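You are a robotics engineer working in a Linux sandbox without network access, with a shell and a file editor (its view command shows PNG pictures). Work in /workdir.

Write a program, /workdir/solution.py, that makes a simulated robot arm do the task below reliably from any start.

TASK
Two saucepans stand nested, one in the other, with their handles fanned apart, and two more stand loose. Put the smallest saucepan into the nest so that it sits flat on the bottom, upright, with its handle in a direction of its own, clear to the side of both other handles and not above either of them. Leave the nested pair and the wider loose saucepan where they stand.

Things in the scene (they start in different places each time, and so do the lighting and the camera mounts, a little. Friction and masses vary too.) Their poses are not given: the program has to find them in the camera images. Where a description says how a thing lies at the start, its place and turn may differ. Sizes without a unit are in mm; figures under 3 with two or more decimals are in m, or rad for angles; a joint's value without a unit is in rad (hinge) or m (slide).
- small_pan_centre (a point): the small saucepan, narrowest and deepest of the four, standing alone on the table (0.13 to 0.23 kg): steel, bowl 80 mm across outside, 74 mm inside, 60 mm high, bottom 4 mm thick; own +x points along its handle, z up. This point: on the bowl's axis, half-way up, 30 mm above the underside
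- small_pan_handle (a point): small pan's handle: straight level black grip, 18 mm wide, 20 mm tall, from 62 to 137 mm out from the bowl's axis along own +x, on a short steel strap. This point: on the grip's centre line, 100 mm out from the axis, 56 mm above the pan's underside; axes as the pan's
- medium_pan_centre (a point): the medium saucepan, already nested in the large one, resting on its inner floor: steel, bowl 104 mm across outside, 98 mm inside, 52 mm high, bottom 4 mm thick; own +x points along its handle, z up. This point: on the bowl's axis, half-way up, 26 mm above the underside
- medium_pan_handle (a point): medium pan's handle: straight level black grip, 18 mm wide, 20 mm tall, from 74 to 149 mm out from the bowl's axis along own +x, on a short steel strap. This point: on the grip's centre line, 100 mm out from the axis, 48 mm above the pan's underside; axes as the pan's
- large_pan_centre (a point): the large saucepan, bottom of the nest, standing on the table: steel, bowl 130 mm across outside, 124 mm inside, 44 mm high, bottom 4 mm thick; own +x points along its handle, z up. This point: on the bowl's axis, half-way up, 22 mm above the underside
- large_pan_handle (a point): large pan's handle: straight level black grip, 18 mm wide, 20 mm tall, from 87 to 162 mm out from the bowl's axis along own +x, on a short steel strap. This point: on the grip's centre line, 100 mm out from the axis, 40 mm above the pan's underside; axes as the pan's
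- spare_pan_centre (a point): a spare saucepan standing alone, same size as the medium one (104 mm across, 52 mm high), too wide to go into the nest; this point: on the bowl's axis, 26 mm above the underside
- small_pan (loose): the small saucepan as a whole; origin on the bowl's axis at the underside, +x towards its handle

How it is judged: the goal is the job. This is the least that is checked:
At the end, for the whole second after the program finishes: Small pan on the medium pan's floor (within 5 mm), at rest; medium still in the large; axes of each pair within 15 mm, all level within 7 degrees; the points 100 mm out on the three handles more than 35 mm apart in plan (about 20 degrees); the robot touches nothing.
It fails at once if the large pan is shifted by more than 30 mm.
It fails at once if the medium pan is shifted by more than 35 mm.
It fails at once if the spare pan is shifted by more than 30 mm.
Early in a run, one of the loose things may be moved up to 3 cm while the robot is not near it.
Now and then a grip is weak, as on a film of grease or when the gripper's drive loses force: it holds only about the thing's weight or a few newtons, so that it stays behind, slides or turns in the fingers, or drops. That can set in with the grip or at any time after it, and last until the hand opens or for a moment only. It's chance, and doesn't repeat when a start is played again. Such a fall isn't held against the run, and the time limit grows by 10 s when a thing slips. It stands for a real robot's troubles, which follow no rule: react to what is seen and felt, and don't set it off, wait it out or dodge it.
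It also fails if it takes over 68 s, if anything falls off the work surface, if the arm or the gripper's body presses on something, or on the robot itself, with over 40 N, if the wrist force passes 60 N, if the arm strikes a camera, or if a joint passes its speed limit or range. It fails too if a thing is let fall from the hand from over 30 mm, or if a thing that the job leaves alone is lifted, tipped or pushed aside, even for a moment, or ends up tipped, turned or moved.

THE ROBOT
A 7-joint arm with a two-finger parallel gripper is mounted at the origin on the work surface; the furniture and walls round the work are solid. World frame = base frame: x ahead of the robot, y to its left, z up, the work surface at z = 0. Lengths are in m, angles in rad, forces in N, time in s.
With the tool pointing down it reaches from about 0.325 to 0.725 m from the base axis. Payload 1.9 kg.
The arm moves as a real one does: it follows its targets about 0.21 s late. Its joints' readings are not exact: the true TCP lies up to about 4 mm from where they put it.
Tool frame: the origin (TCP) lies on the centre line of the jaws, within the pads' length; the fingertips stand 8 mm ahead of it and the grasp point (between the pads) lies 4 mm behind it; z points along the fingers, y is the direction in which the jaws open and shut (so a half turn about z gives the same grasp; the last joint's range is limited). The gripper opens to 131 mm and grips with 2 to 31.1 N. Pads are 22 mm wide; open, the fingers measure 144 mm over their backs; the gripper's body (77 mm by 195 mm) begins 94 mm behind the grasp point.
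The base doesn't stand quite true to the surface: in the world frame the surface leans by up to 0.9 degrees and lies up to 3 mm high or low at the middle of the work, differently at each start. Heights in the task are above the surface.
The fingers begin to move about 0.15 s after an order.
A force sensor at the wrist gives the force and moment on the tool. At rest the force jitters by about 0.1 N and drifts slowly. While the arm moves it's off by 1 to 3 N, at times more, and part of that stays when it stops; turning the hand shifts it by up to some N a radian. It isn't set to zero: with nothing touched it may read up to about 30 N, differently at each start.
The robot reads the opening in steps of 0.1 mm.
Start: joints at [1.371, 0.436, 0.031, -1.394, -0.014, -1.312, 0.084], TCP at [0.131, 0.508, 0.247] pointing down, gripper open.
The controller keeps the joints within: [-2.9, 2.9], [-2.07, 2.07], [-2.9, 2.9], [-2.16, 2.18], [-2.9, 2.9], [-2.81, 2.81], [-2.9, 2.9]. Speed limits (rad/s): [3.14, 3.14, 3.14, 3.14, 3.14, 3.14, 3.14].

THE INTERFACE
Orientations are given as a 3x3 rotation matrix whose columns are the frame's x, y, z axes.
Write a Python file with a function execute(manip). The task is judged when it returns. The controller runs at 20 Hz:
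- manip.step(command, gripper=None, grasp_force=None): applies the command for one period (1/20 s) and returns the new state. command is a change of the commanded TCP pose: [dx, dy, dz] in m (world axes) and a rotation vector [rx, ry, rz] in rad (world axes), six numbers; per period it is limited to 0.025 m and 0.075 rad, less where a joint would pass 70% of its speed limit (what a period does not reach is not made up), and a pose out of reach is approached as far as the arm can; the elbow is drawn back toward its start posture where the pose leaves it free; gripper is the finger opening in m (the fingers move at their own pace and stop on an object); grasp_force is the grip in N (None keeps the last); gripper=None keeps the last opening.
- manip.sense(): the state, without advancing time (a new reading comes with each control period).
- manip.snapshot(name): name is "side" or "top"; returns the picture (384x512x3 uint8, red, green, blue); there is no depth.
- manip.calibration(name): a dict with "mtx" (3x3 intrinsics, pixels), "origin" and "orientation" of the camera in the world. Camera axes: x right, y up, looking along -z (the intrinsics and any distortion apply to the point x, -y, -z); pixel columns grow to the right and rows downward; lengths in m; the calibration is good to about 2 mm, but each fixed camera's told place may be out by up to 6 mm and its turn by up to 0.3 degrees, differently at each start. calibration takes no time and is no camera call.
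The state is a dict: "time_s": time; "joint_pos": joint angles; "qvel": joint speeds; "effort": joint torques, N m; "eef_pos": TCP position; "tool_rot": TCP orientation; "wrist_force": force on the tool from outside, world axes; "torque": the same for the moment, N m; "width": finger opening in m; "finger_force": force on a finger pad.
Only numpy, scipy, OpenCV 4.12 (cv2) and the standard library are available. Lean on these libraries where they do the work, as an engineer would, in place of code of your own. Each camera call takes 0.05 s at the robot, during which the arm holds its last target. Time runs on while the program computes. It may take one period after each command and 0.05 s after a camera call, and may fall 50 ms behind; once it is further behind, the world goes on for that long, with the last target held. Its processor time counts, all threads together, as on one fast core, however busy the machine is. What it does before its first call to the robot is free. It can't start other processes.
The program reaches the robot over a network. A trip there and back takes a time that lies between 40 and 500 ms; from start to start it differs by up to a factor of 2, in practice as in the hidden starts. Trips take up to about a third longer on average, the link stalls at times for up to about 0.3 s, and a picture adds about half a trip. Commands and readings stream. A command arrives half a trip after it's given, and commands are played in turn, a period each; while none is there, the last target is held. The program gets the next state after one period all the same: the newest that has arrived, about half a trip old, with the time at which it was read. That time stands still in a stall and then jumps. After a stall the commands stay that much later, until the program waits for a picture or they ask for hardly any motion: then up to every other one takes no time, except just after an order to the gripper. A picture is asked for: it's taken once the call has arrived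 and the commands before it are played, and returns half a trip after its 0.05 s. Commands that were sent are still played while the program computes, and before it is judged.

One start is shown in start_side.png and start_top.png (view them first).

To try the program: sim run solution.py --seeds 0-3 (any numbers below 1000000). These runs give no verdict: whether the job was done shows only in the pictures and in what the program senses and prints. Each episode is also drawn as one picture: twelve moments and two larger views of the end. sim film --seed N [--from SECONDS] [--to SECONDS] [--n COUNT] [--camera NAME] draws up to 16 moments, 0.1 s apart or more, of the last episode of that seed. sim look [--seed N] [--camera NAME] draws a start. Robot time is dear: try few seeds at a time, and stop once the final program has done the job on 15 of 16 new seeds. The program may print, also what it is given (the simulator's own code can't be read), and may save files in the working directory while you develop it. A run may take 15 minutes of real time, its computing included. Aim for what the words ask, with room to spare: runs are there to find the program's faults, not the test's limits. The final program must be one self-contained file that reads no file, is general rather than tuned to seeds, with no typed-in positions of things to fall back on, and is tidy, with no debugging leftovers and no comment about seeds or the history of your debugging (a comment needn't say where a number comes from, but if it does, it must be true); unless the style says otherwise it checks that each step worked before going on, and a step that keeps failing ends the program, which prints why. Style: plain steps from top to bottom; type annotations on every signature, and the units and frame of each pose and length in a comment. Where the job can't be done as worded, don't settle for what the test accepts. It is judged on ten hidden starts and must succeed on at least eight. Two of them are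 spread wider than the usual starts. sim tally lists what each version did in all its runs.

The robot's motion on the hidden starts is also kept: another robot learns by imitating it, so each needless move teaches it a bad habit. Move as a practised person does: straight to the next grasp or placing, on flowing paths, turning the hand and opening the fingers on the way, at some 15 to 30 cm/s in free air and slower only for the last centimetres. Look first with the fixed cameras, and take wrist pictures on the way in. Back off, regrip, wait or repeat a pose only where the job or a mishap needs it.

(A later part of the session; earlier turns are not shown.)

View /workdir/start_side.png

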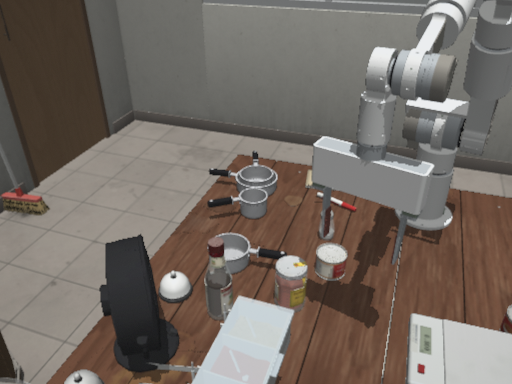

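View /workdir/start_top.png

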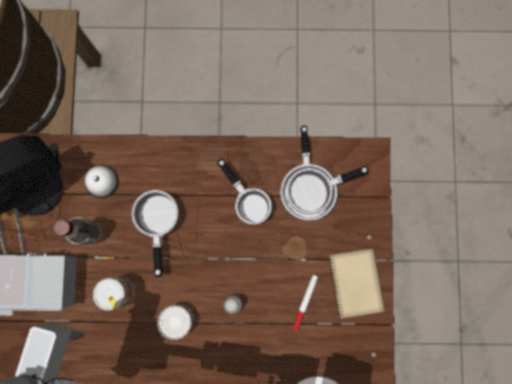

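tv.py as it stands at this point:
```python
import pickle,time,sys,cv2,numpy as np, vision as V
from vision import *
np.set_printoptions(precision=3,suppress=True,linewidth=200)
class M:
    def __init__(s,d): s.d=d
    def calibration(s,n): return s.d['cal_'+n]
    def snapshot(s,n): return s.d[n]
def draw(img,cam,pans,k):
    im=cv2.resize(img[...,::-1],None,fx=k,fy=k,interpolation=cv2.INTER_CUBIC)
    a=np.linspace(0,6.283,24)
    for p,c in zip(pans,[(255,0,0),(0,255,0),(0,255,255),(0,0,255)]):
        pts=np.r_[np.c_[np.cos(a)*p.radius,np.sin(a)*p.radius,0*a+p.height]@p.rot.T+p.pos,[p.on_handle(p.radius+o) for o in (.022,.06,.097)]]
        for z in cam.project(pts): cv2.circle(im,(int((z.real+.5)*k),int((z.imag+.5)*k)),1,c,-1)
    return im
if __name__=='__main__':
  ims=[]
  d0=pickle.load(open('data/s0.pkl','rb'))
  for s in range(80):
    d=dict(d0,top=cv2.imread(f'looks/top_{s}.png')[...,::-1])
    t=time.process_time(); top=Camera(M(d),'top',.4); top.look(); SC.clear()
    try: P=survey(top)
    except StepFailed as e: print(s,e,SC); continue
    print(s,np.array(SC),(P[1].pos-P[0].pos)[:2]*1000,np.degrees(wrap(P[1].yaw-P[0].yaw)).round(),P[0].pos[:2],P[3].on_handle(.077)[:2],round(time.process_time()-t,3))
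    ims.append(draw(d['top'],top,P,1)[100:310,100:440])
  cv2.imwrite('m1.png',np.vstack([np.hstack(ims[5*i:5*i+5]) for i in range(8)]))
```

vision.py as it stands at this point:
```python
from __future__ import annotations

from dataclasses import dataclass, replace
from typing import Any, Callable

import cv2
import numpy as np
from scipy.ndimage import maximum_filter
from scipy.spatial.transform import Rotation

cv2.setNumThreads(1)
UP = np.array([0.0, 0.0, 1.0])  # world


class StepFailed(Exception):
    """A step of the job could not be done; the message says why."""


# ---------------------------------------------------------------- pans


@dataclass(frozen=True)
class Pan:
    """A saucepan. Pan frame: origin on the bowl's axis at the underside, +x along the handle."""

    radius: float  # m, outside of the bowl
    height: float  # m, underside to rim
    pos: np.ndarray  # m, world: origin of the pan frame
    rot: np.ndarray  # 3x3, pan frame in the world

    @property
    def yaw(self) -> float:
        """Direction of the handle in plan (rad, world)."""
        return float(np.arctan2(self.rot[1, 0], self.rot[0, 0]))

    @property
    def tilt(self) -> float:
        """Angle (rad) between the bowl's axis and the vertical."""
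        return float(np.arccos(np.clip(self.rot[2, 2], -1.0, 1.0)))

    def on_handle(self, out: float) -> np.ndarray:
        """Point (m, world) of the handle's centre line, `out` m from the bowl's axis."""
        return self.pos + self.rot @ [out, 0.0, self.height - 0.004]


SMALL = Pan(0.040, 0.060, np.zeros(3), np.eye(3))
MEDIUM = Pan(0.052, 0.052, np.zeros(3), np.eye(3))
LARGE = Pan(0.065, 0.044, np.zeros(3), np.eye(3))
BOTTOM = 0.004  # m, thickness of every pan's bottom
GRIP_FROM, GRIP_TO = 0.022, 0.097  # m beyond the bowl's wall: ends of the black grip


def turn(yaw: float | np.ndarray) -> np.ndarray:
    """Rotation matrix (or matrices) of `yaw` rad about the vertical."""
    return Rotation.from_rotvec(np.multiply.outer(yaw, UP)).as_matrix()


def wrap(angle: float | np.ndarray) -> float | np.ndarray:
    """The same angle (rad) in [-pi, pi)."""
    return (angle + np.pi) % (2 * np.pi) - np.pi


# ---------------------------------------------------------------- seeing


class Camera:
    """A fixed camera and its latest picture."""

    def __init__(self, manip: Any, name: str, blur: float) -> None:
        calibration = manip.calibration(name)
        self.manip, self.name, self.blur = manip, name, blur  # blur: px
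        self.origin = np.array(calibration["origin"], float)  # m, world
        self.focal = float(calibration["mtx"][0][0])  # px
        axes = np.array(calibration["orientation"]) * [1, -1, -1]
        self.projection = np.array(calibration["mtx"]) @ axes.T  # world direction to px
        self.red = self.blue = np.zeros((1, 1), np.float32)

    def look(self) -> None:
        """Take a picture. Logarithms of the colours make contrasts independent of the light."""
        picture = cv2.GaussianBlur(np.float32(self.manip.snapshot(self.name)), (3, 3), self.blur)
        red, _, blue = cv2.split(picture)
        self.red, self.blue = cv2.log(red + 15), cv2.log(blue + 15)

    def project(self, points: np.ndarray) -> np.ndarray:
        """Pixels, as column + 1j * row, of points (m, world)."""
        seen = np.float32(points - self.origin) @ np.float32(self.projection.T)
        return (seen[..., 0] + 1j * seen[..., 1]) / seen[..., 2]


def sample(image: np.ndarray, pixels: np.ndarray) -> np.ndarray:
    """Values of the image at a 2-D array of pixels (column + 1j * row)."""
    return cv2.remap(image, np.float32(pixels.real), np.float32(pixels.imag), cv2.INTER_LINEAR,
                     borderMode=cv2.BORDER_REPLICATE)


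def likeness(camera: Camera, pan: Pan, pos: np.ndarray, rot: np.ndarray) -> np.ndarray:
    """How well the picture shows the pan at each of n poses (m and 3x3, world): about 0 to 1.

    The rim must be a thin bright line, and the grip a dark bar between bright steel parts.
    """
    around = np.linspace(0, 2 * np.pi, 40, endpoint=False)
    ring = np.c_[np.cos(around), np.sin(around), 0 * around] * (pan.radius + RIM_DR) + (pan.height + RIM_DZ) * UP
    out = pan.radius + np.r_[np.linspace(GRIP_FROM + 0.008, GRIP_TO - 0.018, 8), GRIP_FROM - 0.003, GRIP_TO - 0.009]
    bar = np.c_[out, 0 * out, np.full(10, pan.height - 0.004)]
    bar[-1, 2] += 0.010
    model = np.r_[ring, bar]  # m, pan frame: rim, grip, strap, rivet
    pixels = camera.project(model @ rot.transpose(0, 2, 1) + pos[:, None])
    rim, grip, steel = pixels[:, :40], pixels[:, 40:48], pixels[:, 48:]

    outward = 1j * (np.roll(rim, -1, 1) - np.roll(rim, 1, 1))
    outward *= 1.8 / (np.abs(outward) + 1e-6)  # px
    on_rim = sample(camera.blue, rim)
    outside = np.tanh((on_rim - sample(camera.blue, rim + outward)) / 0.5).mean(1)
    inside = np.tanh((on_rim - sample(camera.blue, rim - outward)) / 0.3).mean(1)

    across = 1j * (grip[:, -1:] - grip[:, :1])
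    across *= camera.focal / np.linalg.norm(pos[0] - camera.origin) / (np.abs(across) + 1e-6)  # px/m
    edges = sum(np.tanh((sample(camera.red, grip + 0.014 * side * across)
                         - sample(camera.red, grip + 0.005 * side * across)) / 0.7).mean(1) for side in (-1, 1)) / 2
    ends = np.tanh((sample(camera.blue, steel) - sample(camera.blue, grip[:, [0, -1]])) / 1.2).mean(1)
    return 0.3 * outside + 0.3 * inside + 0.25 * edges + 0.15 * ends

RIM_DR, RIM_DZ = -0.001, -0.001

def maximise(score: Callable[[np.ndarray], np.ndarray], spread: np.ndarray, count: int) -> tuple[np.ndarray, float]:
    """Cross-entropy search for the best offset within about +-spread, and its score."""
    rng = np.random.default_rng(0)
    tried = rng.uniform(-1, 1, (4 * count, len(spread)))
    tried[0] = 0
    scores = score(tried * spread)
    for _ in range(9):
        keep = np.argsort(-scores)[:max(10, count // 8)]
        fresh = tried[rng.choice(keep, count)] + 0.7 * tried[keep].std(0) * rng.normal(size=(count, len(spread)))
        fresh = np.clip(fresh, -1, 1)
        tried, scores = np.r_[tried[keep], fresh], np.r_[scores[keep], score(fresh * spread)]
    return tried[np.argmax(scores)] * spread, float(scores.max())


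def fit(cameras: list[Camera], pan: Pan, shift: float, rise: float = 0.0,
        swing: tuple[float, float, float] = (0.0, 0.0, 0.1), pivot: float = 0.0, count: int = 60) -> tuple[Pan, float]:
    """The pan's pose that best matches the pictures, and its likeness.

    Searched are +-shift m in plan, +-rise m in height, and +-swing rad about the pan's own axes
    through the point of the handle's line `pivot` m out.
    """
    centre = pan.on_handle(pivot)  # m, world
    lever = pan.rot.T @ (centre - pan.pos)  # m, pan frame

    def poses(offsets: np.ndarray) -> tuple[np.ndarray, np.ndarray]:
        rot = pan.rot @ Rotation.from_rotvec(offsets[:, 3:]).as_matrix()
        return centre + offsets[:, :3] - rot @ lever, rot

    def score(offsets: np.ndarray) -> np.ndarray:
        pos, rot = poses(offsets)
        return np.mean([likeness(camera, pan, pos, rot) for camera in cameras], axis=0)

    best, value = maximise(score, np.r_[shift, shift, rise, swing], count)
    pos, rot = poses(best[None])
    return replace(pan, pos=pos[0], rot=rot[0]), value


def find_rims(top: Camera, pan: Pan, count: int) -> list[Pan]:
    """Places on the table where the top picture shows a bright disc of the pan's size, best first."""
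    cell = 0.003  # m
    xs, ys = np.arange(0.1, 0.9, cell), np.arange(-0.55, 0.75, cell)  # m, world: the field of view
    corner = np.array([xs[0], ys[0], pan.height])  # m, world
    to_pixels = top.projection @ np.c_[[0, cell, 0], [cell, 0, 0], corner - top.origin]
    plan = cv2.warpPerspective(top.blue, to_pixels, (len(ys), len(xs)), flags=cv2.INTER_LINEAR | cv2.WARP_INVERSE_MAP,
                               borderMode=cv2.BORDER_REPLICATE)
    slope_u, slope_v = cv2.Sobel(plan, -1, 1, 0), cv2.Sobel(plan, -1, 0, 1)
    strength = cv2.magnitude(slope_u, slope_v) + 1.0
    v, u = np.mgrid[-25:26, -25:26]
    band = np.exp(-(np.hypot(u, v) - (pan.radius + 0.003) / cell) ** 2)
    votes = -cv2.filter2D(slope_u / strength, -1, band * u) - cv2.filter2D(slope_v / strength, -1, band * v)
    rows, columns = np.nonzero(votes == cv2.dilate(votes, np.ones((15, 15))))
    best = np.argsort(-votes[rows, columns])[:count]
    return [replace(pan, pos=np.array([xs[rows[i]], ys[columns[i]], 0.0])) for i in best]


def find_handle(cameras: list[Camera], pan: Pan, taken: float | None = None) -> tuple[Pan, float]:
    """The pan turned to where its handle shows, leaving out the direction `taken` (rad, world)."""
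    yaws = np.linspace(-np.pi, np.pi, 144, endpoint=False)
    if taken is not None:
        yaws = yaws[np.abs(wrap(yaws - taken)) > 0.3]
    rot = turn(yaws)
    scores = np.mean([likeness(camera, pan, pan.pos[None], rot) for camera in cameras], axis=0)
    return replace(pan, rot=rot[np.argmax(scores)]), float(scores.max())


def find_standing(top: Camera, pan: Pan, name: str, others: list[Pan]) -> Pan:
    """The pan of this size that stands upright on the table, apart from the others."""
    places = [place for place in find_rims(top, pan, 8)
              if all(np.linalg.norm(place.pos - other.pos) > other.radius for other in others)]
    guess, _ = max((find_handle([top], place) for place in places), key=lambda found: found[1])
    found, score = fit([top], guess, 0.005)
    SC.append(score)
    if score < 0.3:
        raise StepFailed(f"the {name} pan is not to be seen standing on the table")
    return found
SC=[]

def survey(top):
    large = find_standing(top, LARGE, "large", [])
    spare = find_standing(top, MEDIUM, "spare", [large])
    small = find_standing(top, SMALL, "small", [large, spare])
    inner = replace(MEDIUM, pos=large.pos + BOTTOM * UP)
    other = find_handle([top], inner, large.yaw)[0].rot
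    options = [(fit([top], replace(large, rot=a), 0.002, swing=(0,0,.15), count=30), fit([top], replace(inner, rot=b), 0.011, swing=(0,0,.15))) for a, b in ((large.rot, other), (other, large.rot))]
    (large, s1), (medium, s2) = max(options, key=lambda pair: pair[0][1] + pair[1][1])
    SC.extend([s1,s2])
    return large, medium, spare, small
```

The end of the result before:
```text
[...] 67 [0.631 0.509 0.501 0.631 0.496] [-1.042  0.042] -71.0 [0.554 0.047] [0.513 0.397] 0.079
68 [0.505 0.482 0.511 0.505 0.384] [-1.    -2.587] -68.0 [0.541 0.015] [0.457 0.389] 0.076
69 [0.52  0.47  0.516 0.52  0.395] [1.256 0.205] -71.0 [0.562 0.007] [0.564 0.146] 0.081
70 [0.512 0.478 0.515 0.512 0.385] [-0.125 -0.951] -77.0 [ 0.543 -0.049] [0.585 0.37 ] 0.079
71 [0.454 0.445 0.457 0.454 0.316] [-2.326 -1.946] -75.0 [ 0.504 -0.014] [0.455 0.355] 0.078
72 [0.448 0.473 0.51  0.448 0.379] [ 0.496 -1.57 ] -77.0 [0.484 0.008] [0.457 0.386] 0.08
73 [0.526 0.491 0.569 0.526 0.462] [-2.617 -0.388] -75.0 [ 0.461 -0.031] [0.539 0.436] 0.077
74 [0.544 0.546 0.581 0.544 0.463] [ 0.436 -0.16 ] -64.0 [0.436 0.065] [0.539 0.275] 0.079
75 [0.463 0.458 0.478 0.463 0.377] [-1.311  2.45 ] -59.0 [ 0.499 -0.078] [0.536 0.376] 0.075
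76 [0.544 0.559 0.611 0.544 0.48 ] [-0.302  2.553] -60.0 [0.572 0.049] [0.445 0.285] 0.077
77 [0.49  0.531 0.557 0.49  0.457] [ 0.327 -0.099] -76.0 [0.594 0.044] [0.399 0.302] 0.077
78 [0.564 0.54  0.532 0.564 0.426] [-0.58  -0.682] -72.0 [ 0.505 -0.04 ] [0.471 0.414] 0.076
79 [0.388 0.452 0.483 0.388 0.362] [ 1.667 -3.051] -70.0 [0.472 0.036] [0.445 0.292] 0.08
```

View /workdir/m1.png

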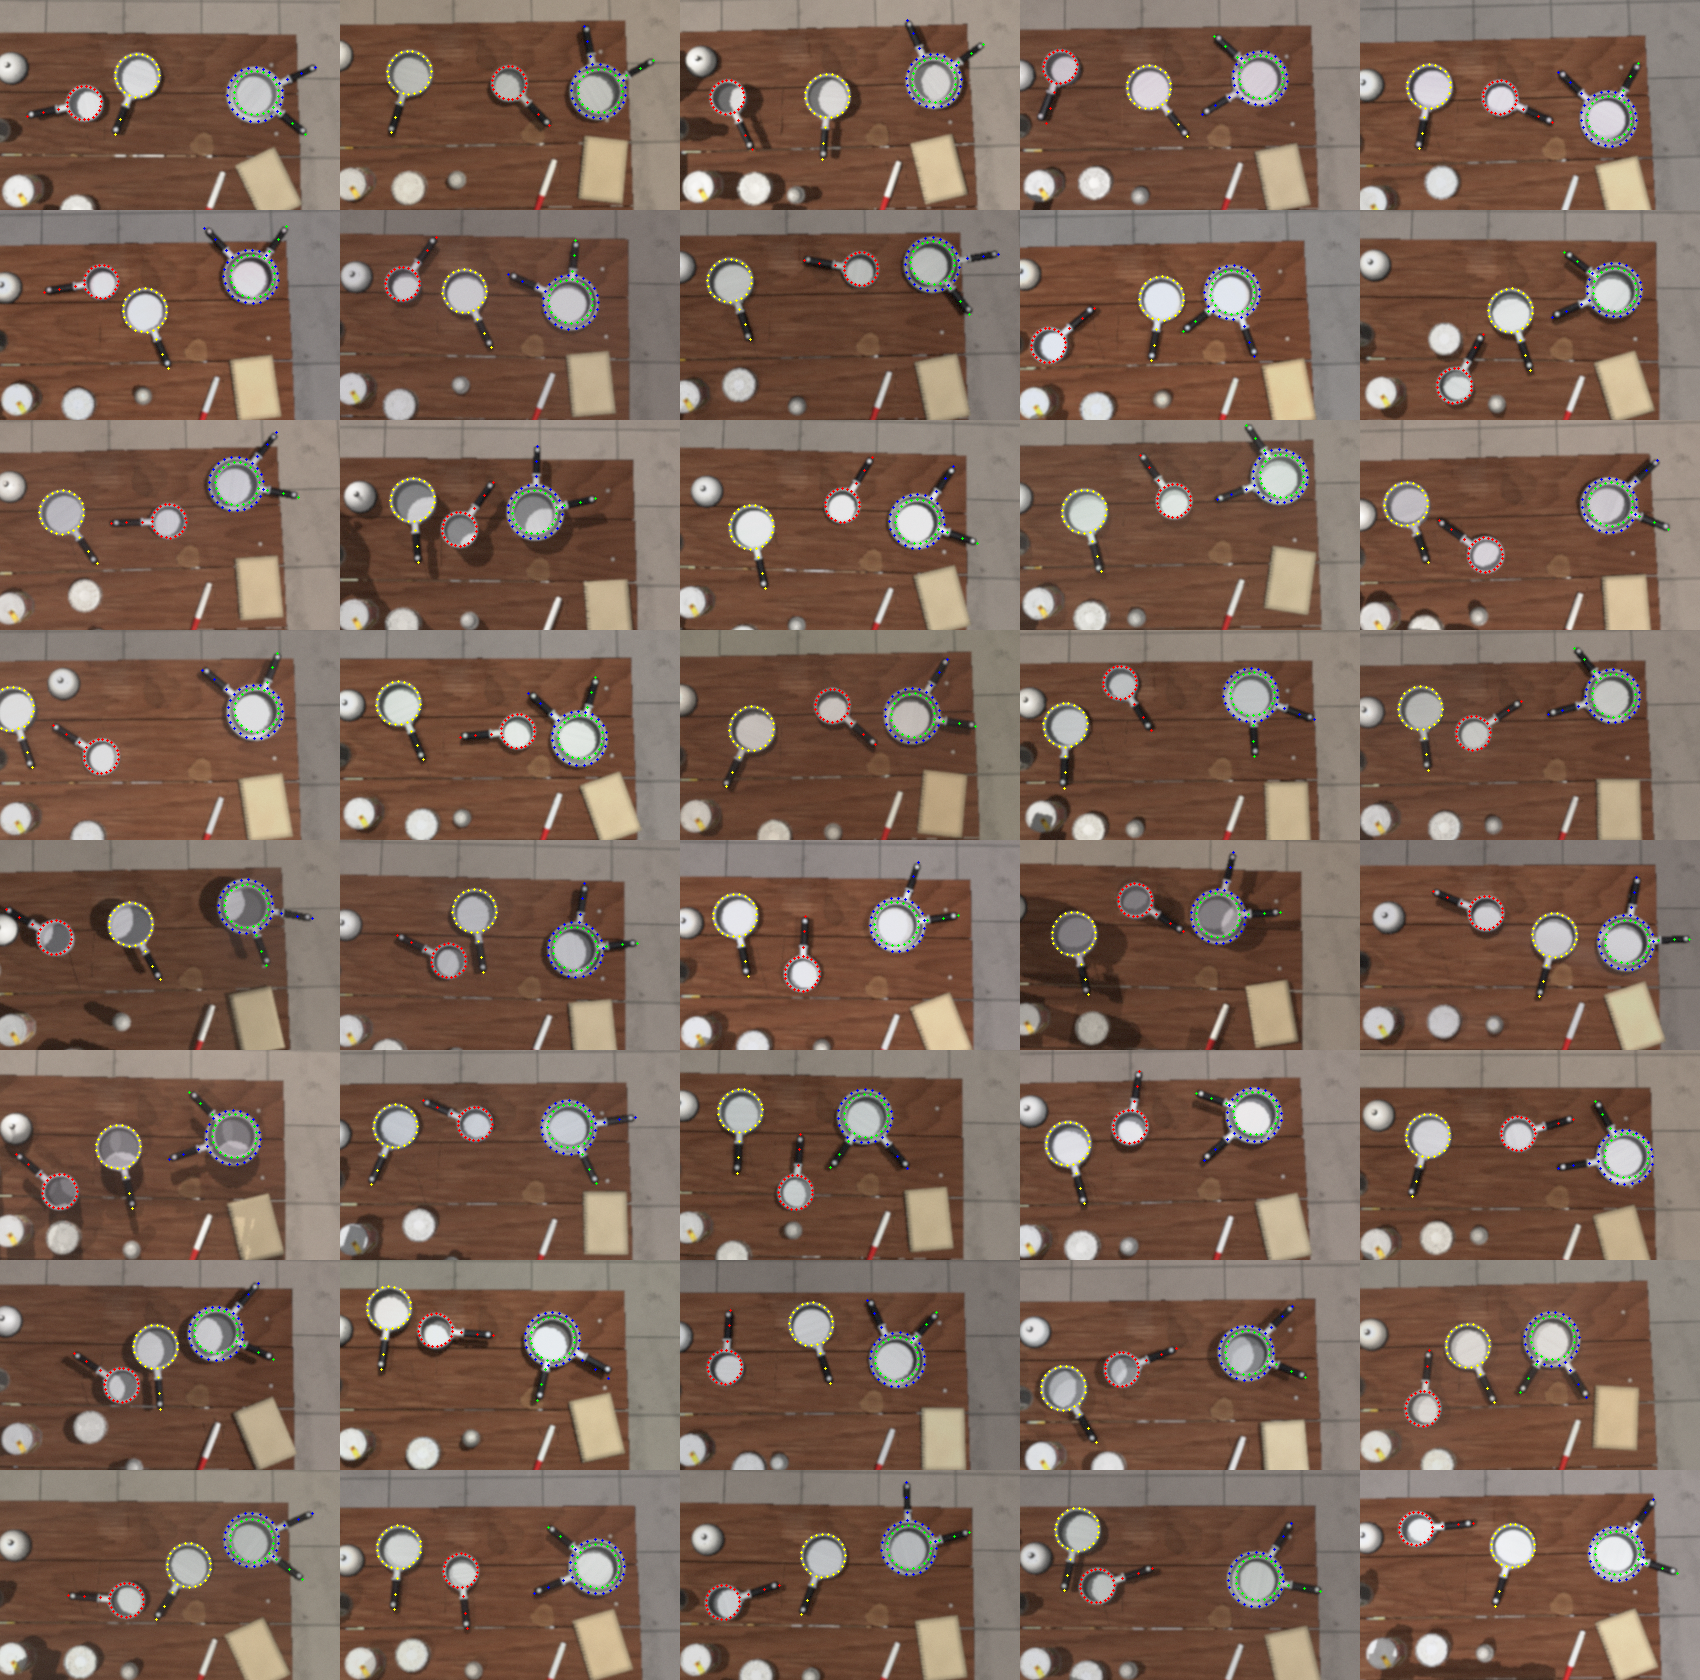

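```bash
cd /workdir; sed -i 's/GRIP_FROM - 0.003, GRIP_TO - 0.009\]/GRIP_FROM - STRAP, GRIP_TO - RIV]/; s/^RIM_DR, RIM_DZ = .*/RIM_DR, RIM_DZ, STRAP, RIV = -0.001, -0.001, 0.003, 0.009/' vision.py; cat > t2.py <<'E'
from tv import *
S=(0,1,2,3,8,20,23,25,52)
D=[pickle.load(open(f'data/s{s}.pkl','rb')) for s in S]
def go(verbose=False):
  out=[];ims=[]
  for s,d in zip(S,D):
    top=Camera(M(d),'top',.4); top.look(); side=Camera(M(d),'side',.6); side.look()
    P=survey(top)
    def sc(o): return np.mean([likeness(side,p,p.pos+o,p.rot[None]) for p in P],0)
    o,v=maximise(sc,np.array([.025,0,.025]),100)
    side.origin-=o
    F=[fit([top,side],p,.004,.01) for p in P]
    out.append([[likeness(c,p,p.pos[None],p.rot[None])[0] for p,_ in F] for c in (top,side)])
    if verbose: print(s,o*1000,[((p.pos-q.pos)*1000).round(1) for (p,_),q in zip(F,P)],np.array(out[-1]).ravel()); ims.append(draw(d['side'],side,[p for p,_ in F],4)[540:1200,700:1300])
  if verbose: cv2.imwrite('m1.png',np.vstack([np.hstack(ims[3*i:3*i+3]) for i in range(3)]))
  return np.mean(out,0).ravel()
for n,vals in dict(RIM_DR=(-.002,-.001,0,.001),RIM_DZ=(-.004,-.002,-.001,0,.002),STRAP=(.002,.004,.006,.009),RIV=(.005,.007,.009,.011)).items():
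  r=[]
  for v in vals:
    setattr(V,n,v); x=go(); r.append(x.mean()); print(n,v,x,x.mean())
  setattr(V,n,vals[np.argmax(r)])
go(True)
E
OPENBLAS_NUM_THREADS=1 python3 t2.py
```

View /workdir/m1.png

```text
RIM_DR -0.002 [0.467 0.43  0.493 0.487 0.426 0.473 0.56  0.499] 0.47925454
RIM_DR -0.001 [0.523 0.456 0.538 0.525 0.443 0.484 0.579 0.521] 0.5084604
RIM_DR 0 [0.523 0.435 0.531 0.515 0.446 0.478 0.563 0.512] 0.50044256
RIM_DR 0.001 [0.458 0.374 0.467 0.452 0.431 0.452 0.512 0.462] 0.4509992
RIM_DZ -0.004 [0.518 0.451 0.529 0.525 0.431 0.48  0.564 0.506] 0.50059366
RIM_DZ -0.002 [0.521 0.455 0.536 0.524 0.441 0.484 0.577 0.52 ] 0.50719094
RIM_DZ -0.001 [0.523 0.456 0.538 0.525 0.443 0.484 0.579 0.521] 0.5084604
RIM_DZ 0 [0.524 0.456 0.539 0.526 0.443 0.482 0.578 0.522] 0.5086638
RIM_DZ 0.002 [0.524 0.454 0.538 0.525 0.437 0.472 0.57  0.515] 0.50429976
STRAP 0.002 [0.523 0.454 0.538 0.524 0.441 0.481 0.575 0.521] 0.5072274
STRAP 0.004 [0.525 0.456 0.54  0.527 0.445 0.484 0.58  0.524] 0.510169
STRAP 0.006 [0.528 0.459 0.541 0.529 0.447 0.487 0.583 0.526] 0.51232034
STRAP 0.009 [0.529 0.441 0.542 0.529 0.438 0.464 0.584 0.529] 0.5069508
RIV 0.005 [0.516 0.435 0.517 0.506 0.434 0.46  0.558 0.522] 0.4936235
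RIV 0.007 [0.521 0.452 0.533 0.52  0.445 0.485 0.573 0.525] 0.50676644
RIV 0.009 [0.528 0.459 0.541 0.529 0.447 0.487 0.583 0.526] 0.51232034
RIV 0.011 [0.53  0.46  0.544 0.53  0.448 0.487 0.585 0.528] 0.51413083
0 [-4.989 -0.    -7.826] [array([ 0.4,  0.2, -1.3]), array([ 0.6, -0.3, -1.7]), array([-0.1, -0.3,  0. ]), array([-0.8, -0.6,  3. ])] [0.475 0.433 0.506 0.495 0.47  0.532 0.609 0.411]
1 [-0.745 -0.     6.004] [array([0.1, 0.2, 0.5]), array([0.1, 0.1, 0.7]), array([-0. ,  0.1, -0.4]), array([-0.3, -0. , -0.1])] [0.551 0.482 0.574 0.529 0.504 0.48  0.607 0.62 ]
2 [ 4.299 -0.    -9.985] [array([ 0.5, -0.2, -2.1]), array([ 0.8, -0.4, -2.4]), array([-0.1, -0. ,  0.3]), array([-0.9, -0.9,  3.1])] [0.537 0.515 0.553 0.568 0.481 0.421 0.539 0.589]
3 [1.821 0.    0.228] [array([-0.1, -0. , -0.1]), array([-0.6,  0.3,  1.3]), array([-0.2, -0.2, -0.4]), array([ 0.9,  1. , -0.3])] [0.436 0.355 0.483 0.389 0.375 0.609 0.62  0.484]
8 [-3.43  -0.     8.011] [array([-0.2, -0.1,  0.2]), array([ 0.1, -0. , -0.8]), array([ 0. , -0.1, -0.6]), array([-0.2, -0.2,  0.6])] [0.577 0.466 0.54  0.517 0.535 0.522 0.603 0.452]
20 [8.621 0.    0.842] [array([-0.7,  0.9,  4.3]), array([-0.3, -0.2,  2.7]), array([ 0.1,  0. , -0.9]), array([ 0.4,  0.5, -3.2])] [0.543 0.443 0.572 0.533 0.452 0.55  0.651 0.623]
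23 [ 0.875  0.    -2.961] [array([0.2, 0.2, 2.1]), array([0.2, 0.1, 1.6]), array([-0.6,  0.1, -1.2]), array([-0. , -0. , -0.3])] [0.57  0.475 0.58  0.587 0.469 0.393 0.526 0.531]
25 [ 3.708 -0.    -3.559] [array([-0.8,  0.2,  2.2]), array([-0.4,  0.1,  1.6]), array([ 0.1,  0.1, -0.4]), array([ 0.6,  0.2, -1.4])] [0.514 0.505 0.519 0.569 0.301 0.492 0.6   0.574]
52 [ 2.6    0.    -0.872] [array([-0.5,  0.1,  1.5]), array([-0.2,  0. ,  0.4]), array([ 0.5,  0.5, -0.9]), array([-0. , -0.2, -0.1])] [0.567 0.466 0.57  0.585 0.444 0.388 0.513 0.468]
```

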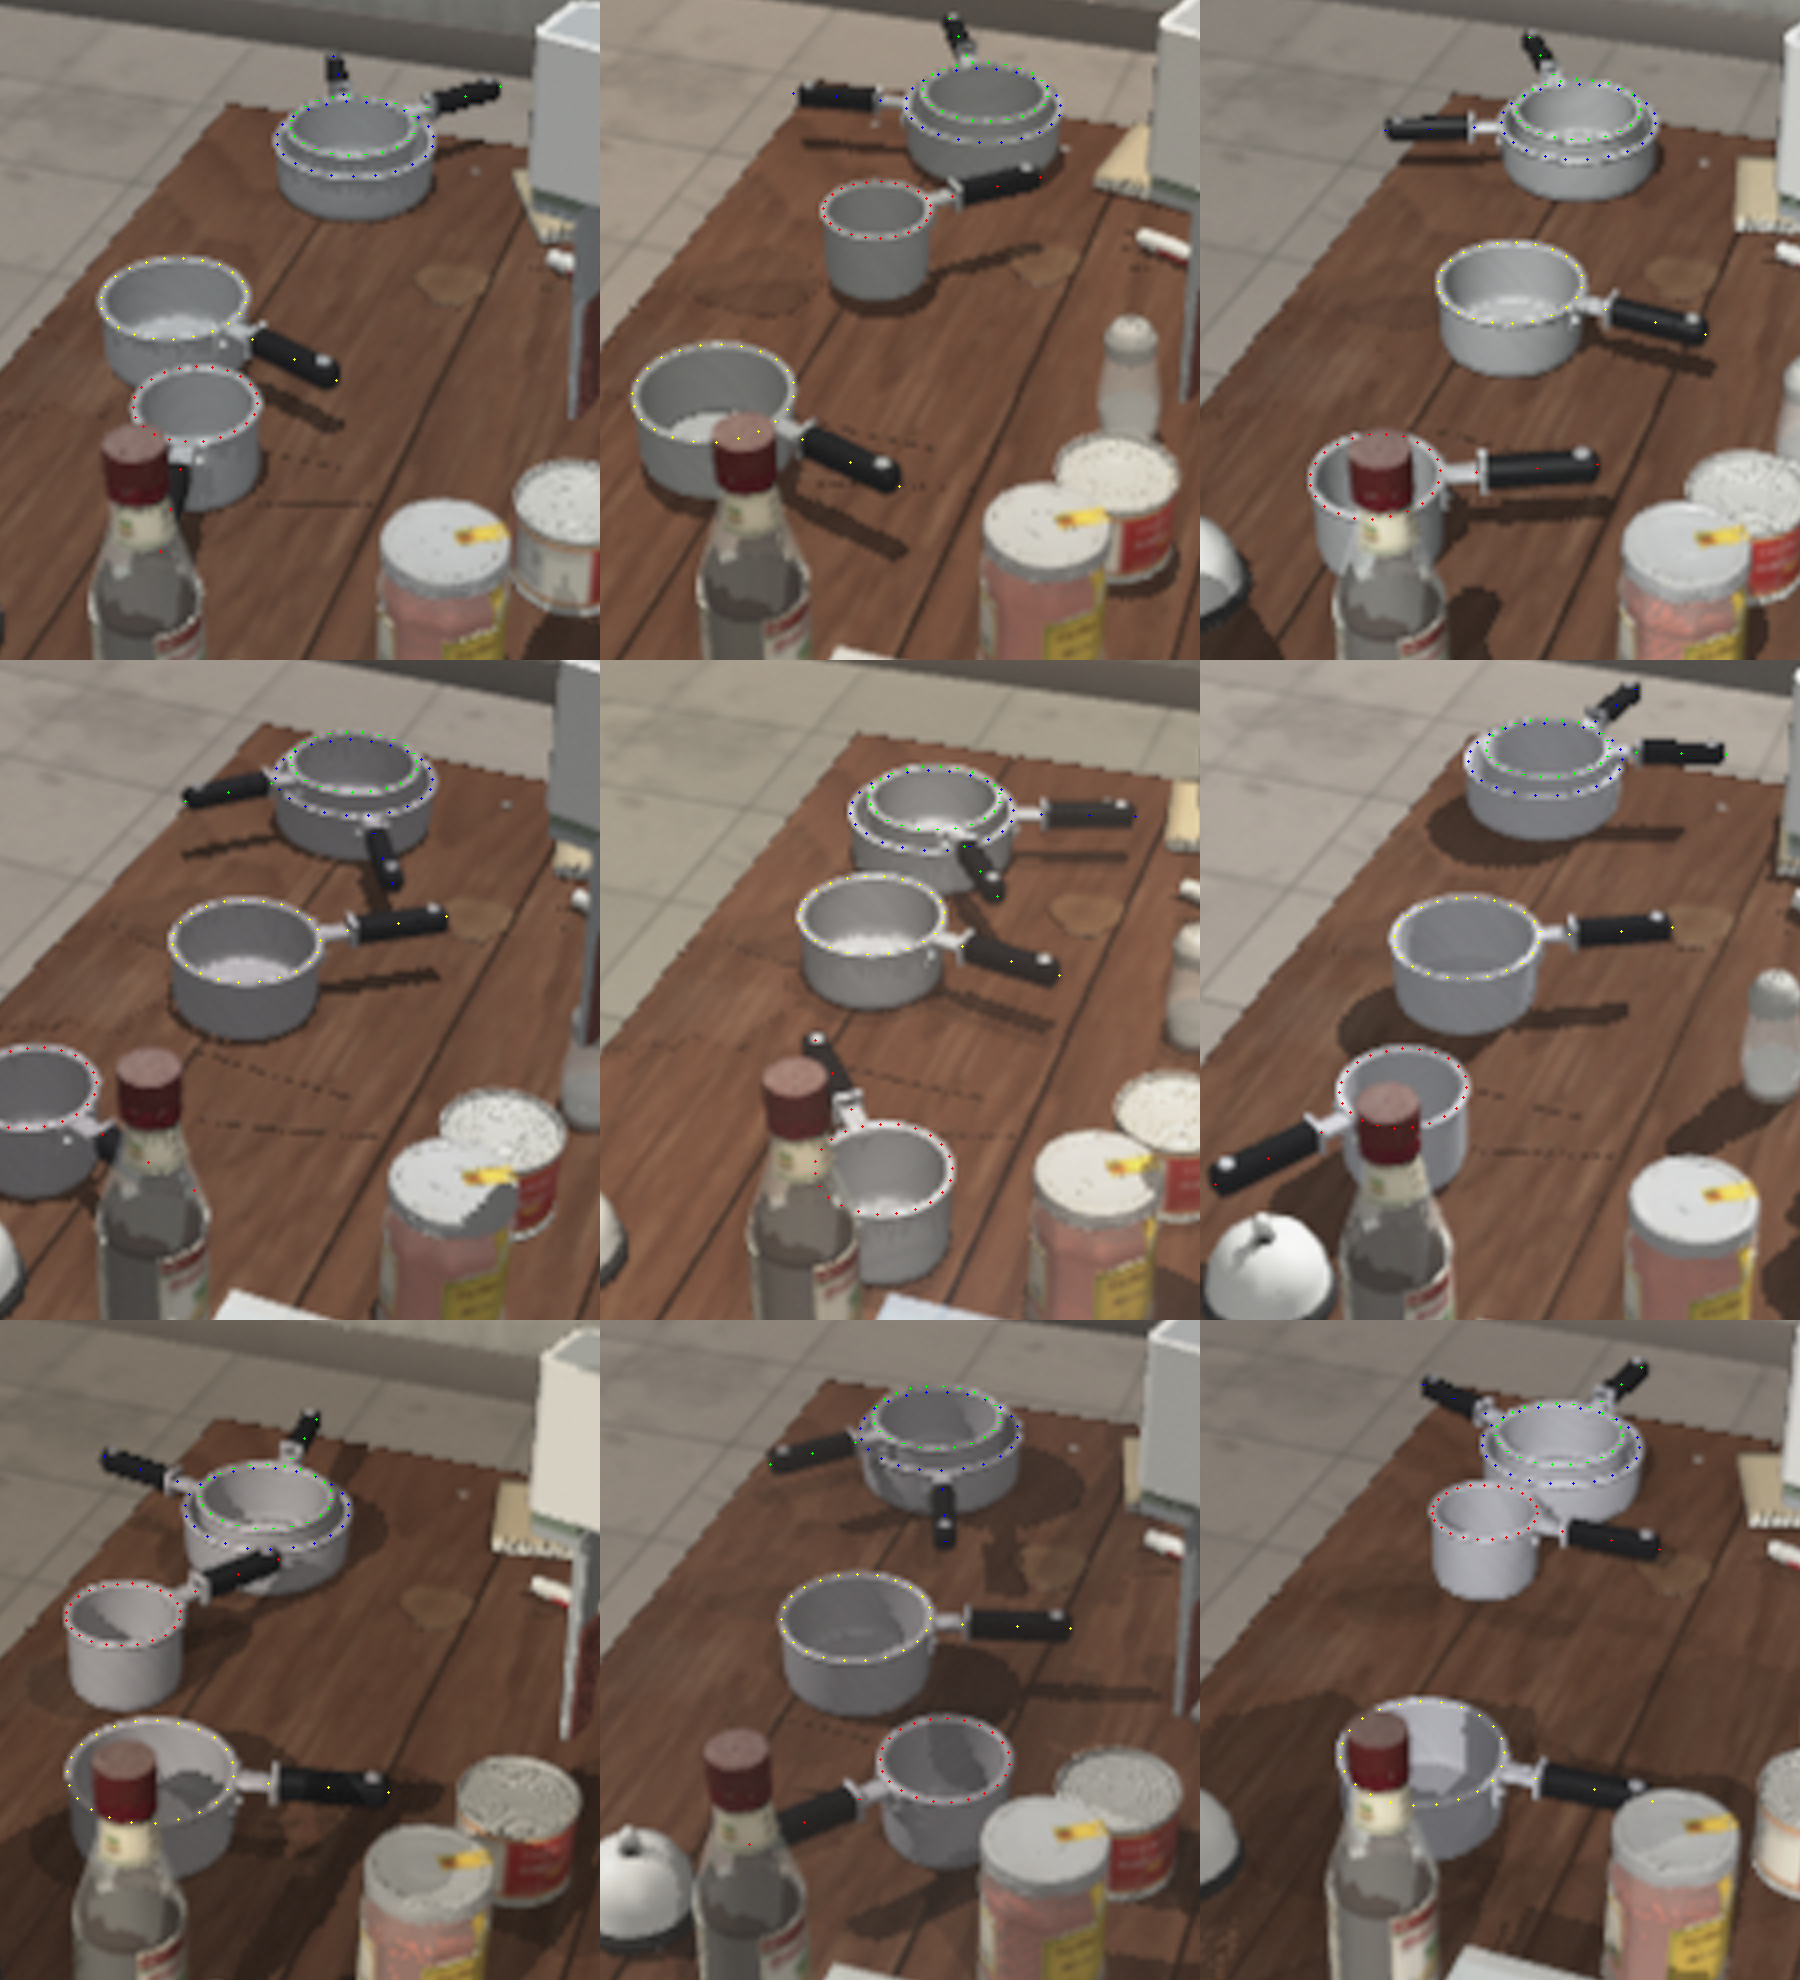

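```bash
cd /workdir; sed -i 's/^RIM_DR, RIM_DZ, STRAP.*/RIM_DR, RIM_DZ, STRAP, RIV = -0.0007, 0, 0.006, 0.0105/' vision.py
cat > harness.py <<'E'

import pickle as _pk, time as _tm, os as _os, traceback as _tb
_execute = execute
class _Rec:
    def __init__(s,m): s.m=m; s.log=[]; s.pics=[]; s.cal={}; s.closed=None; s.done=False; s.force=31.
    def step(s,c,gripper=None,grasp_force=None):
        st=s.m.step(c,gripper=gripper,grasp_force=grasp_force); s.log.append((np.array(c),gripper,st)); return st
    def sense(s): return s.m.sense()
    def snapshot(s,n):
        p=s.m.snapshot(n); s.pics.append((n,p,s.m.sense(),len(s.log))); return p
    def calibration(s,n):
        s.cal[n]=s.m.calibration(n); return s.m.calibration(n)
def execute(manip):
    r=_Rec(manip)
    try: _execute(r)
    except Exception: print(_tb.format_exc())
    finally: _pk.dump(dict(log=r.log,pics=r.pics,cal=r.cal),open('data/r_%d.pkl'%int(abs(r.cal['top']['origin'][0])*1e7),'wb')); print('REC r_%d'%int(abs(r.cal['top']['origin'][0])*1e7))
E
cat > proto.py <<'E'

np.set_printoptions(precision=4,suppress=True)
DOWN=np.diag([1.,-1,-1])
class Arm:
    def __init__(s,m):
        s.m=m; s.state=m.sense(); s.pos=np.array(s.state['eef_pos']); s.rot=np.array(s.state['tool_rot'])
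    def step(s,pos,rot,g=None,f=None):
        s.state=s.m.step(np.r_[pos-s.pos,Rotation.from_matrix(rot@s.rot.T).as_rotvec()],gripper=g,grasp_force=f); s.pos,s.rot=pos,rot
    def hold(s,n,g=None,f=None):
        for _ in range(n): s.step(s.pos,s.rot,g,f); g=f=None
    def move(s,pos,yaw,v=.25,g=None):
        p0=s.pos;y0=np.arctan2(s.rot[1,0],s.rot[0,0]);dy=wrap(yaw-y0)
        n=int(max(np.linalg.norm(pos-p0)/v,abs(dy)/1.3,.3)*1.57*20)
        for i in range(1,n+1):
            u=(1-np.cos(np.pi*i/n))/2; s.step(p0+u*(pos-p0),turn(y0+u*dy)@DOWN,g); g=None
def execute(manip):
    top=Camera(manip,'top',.4); side=Camera(manip,'side',.6); top.look(); side.look()
    P=survey(top)
    o,v=maximise(lambda o:np.mean([likeness(side,p,p.pos+o,p.rot[None]) for p in P],0),np.array([.025,0,.025]),100)
    side.origin-=o
    large,medium,spare,small=[fit([top,side],p,.004,.01)[0] for p in P]
    a=Arm(manip)
    g=small.on_handle(.078)-.005*UP
    b=np.arctan2(g[1],g[0]); flip=0 if abs(wrap(small.yaw-b))<np.pi/2 else np.pi
    mid=large.yaw+wrap(medium.yaw-large.yaw)/2
    py=min([mid+1.7,mid-1.7,mid+2.4,mid-2.4,mid+3.14],key=lambda y:abs(wrap(y-small.yaw)))
    print(small.pos,small.yaw,medium.pos,py)
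    a.move(g+.17*UP,small.yaw+flip,g=.06); a.move(g+.07*UP,small.yaw+flip)
    side.look(); top.look()
    a.move(g,small.yaw+flip,.12); a.hold(3); a.hold(20,0.,31.)
    side.look(); top.look()
    a.move(g+.09*UP,small.yaw+flip,.15); a.hold(10)
    side.look(); top.look()
    t=medium.pos+.004*UP+turn(py)@[.078,0,.051]
    a.move(t+.08*UP,py+flip); a.hold(6)
    side.look(); top.look()
    h,s=fit([top,side],replace(small,pos=medium.pos+.084*UP,rot=turn(py)),.015,.01,(0,.1,.05),count=100)
    e=h.pos-medium.pos-.084*UP; print(e,s,h.tilt,wrap(h.yaw-py))
    t=t-e
    a.move(t+.065*UP,py+flip); a.move(t+.01*UP,py+flip,.1)
    for i in range(15): a.step(a.pos-.001*UP,a.rot)
    a.hold(8); a.move(t,py+flip); a.hold(14,.05); a.move(t+.09*UP,py+flip); a.hold(4)
    side.look(); top.look()
E
cat > run.sh <<'E'
#!/bin/bash
# run.sh program seeds
cat $1 ${3:-harness.py} > dev.py; sim run dev.py --seeds $2 | tee out.txt
awk '/^seed/{s=$2; sub(":","",s)} /REC r_/{print "mv data/"$2".pkl data/run"s".pkl"}' out.txt | sh
E
chmod +x run.sh; cat vision.py proto.py > p1.py; ./run.sh p1.py 0-2
```

```text
seed 0: ran (20.18 s, 0.14 s of it while the program computed)
  peaks (forces smoothed over 0.04 s; joint_speed as a share of its limit): {'wrist_N': 7.73, 'joint_speed': 0.37}
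  printed:
    [0.4767 0.3358 0.0028] 1.8100335274911565 [ 0.5032 -0.0696  0.0023] -4.109840862491927
    [ 0.0017 -0.002  -0.0033] 0.2930183410644531 0.03419091295770016 -0.037030200175740546
    REC r_3344940
seed 1: ran (19.96 s, 0.13 s of it while the program computed)
  peaks (forces smoothed over 0.04 s; joint_speed as a share of its limit): {'wrist_N': 3.32, 'joint_speed': 0.26}
  printed:
    [ 0.4911  0.119  -0.0003] -2.4039386592439747 [ 0.4692 -0.093   0.0046] -2.1481326088250814
    [-0.0023  0.0103 -0.0001] 0.11922280490398407 0.04709719074267015 0.04976854717662649
    REC r_3508646
seed 2: ran (20.28 s, 0.14 s of it while the program computed)
  peaks (forces smoothed over 0.04 s; joint_speed as a share of its limit): {'wrist_N': 11.55, 'joint_speed': 0.6}
  printed:
    [0.4823 0.4154 0.0031] -2.7137986447048412 [ 0.5106 -0.0819  0.0016] -2.701551592669673
    [ 0.0132  0.0025 -0.0013] 0.32075557112693787 0.035998357933786064 -0.04986549048199196
    REC r_3165117
seed 0 drawn, picture: /workdir/pics/film_12_0.png
seed 1 drawn, picture: /workdir/pics/film_12_1.png
seed 2 drawn, picture: /workdir/pics/film_12_2.png
3 run
```

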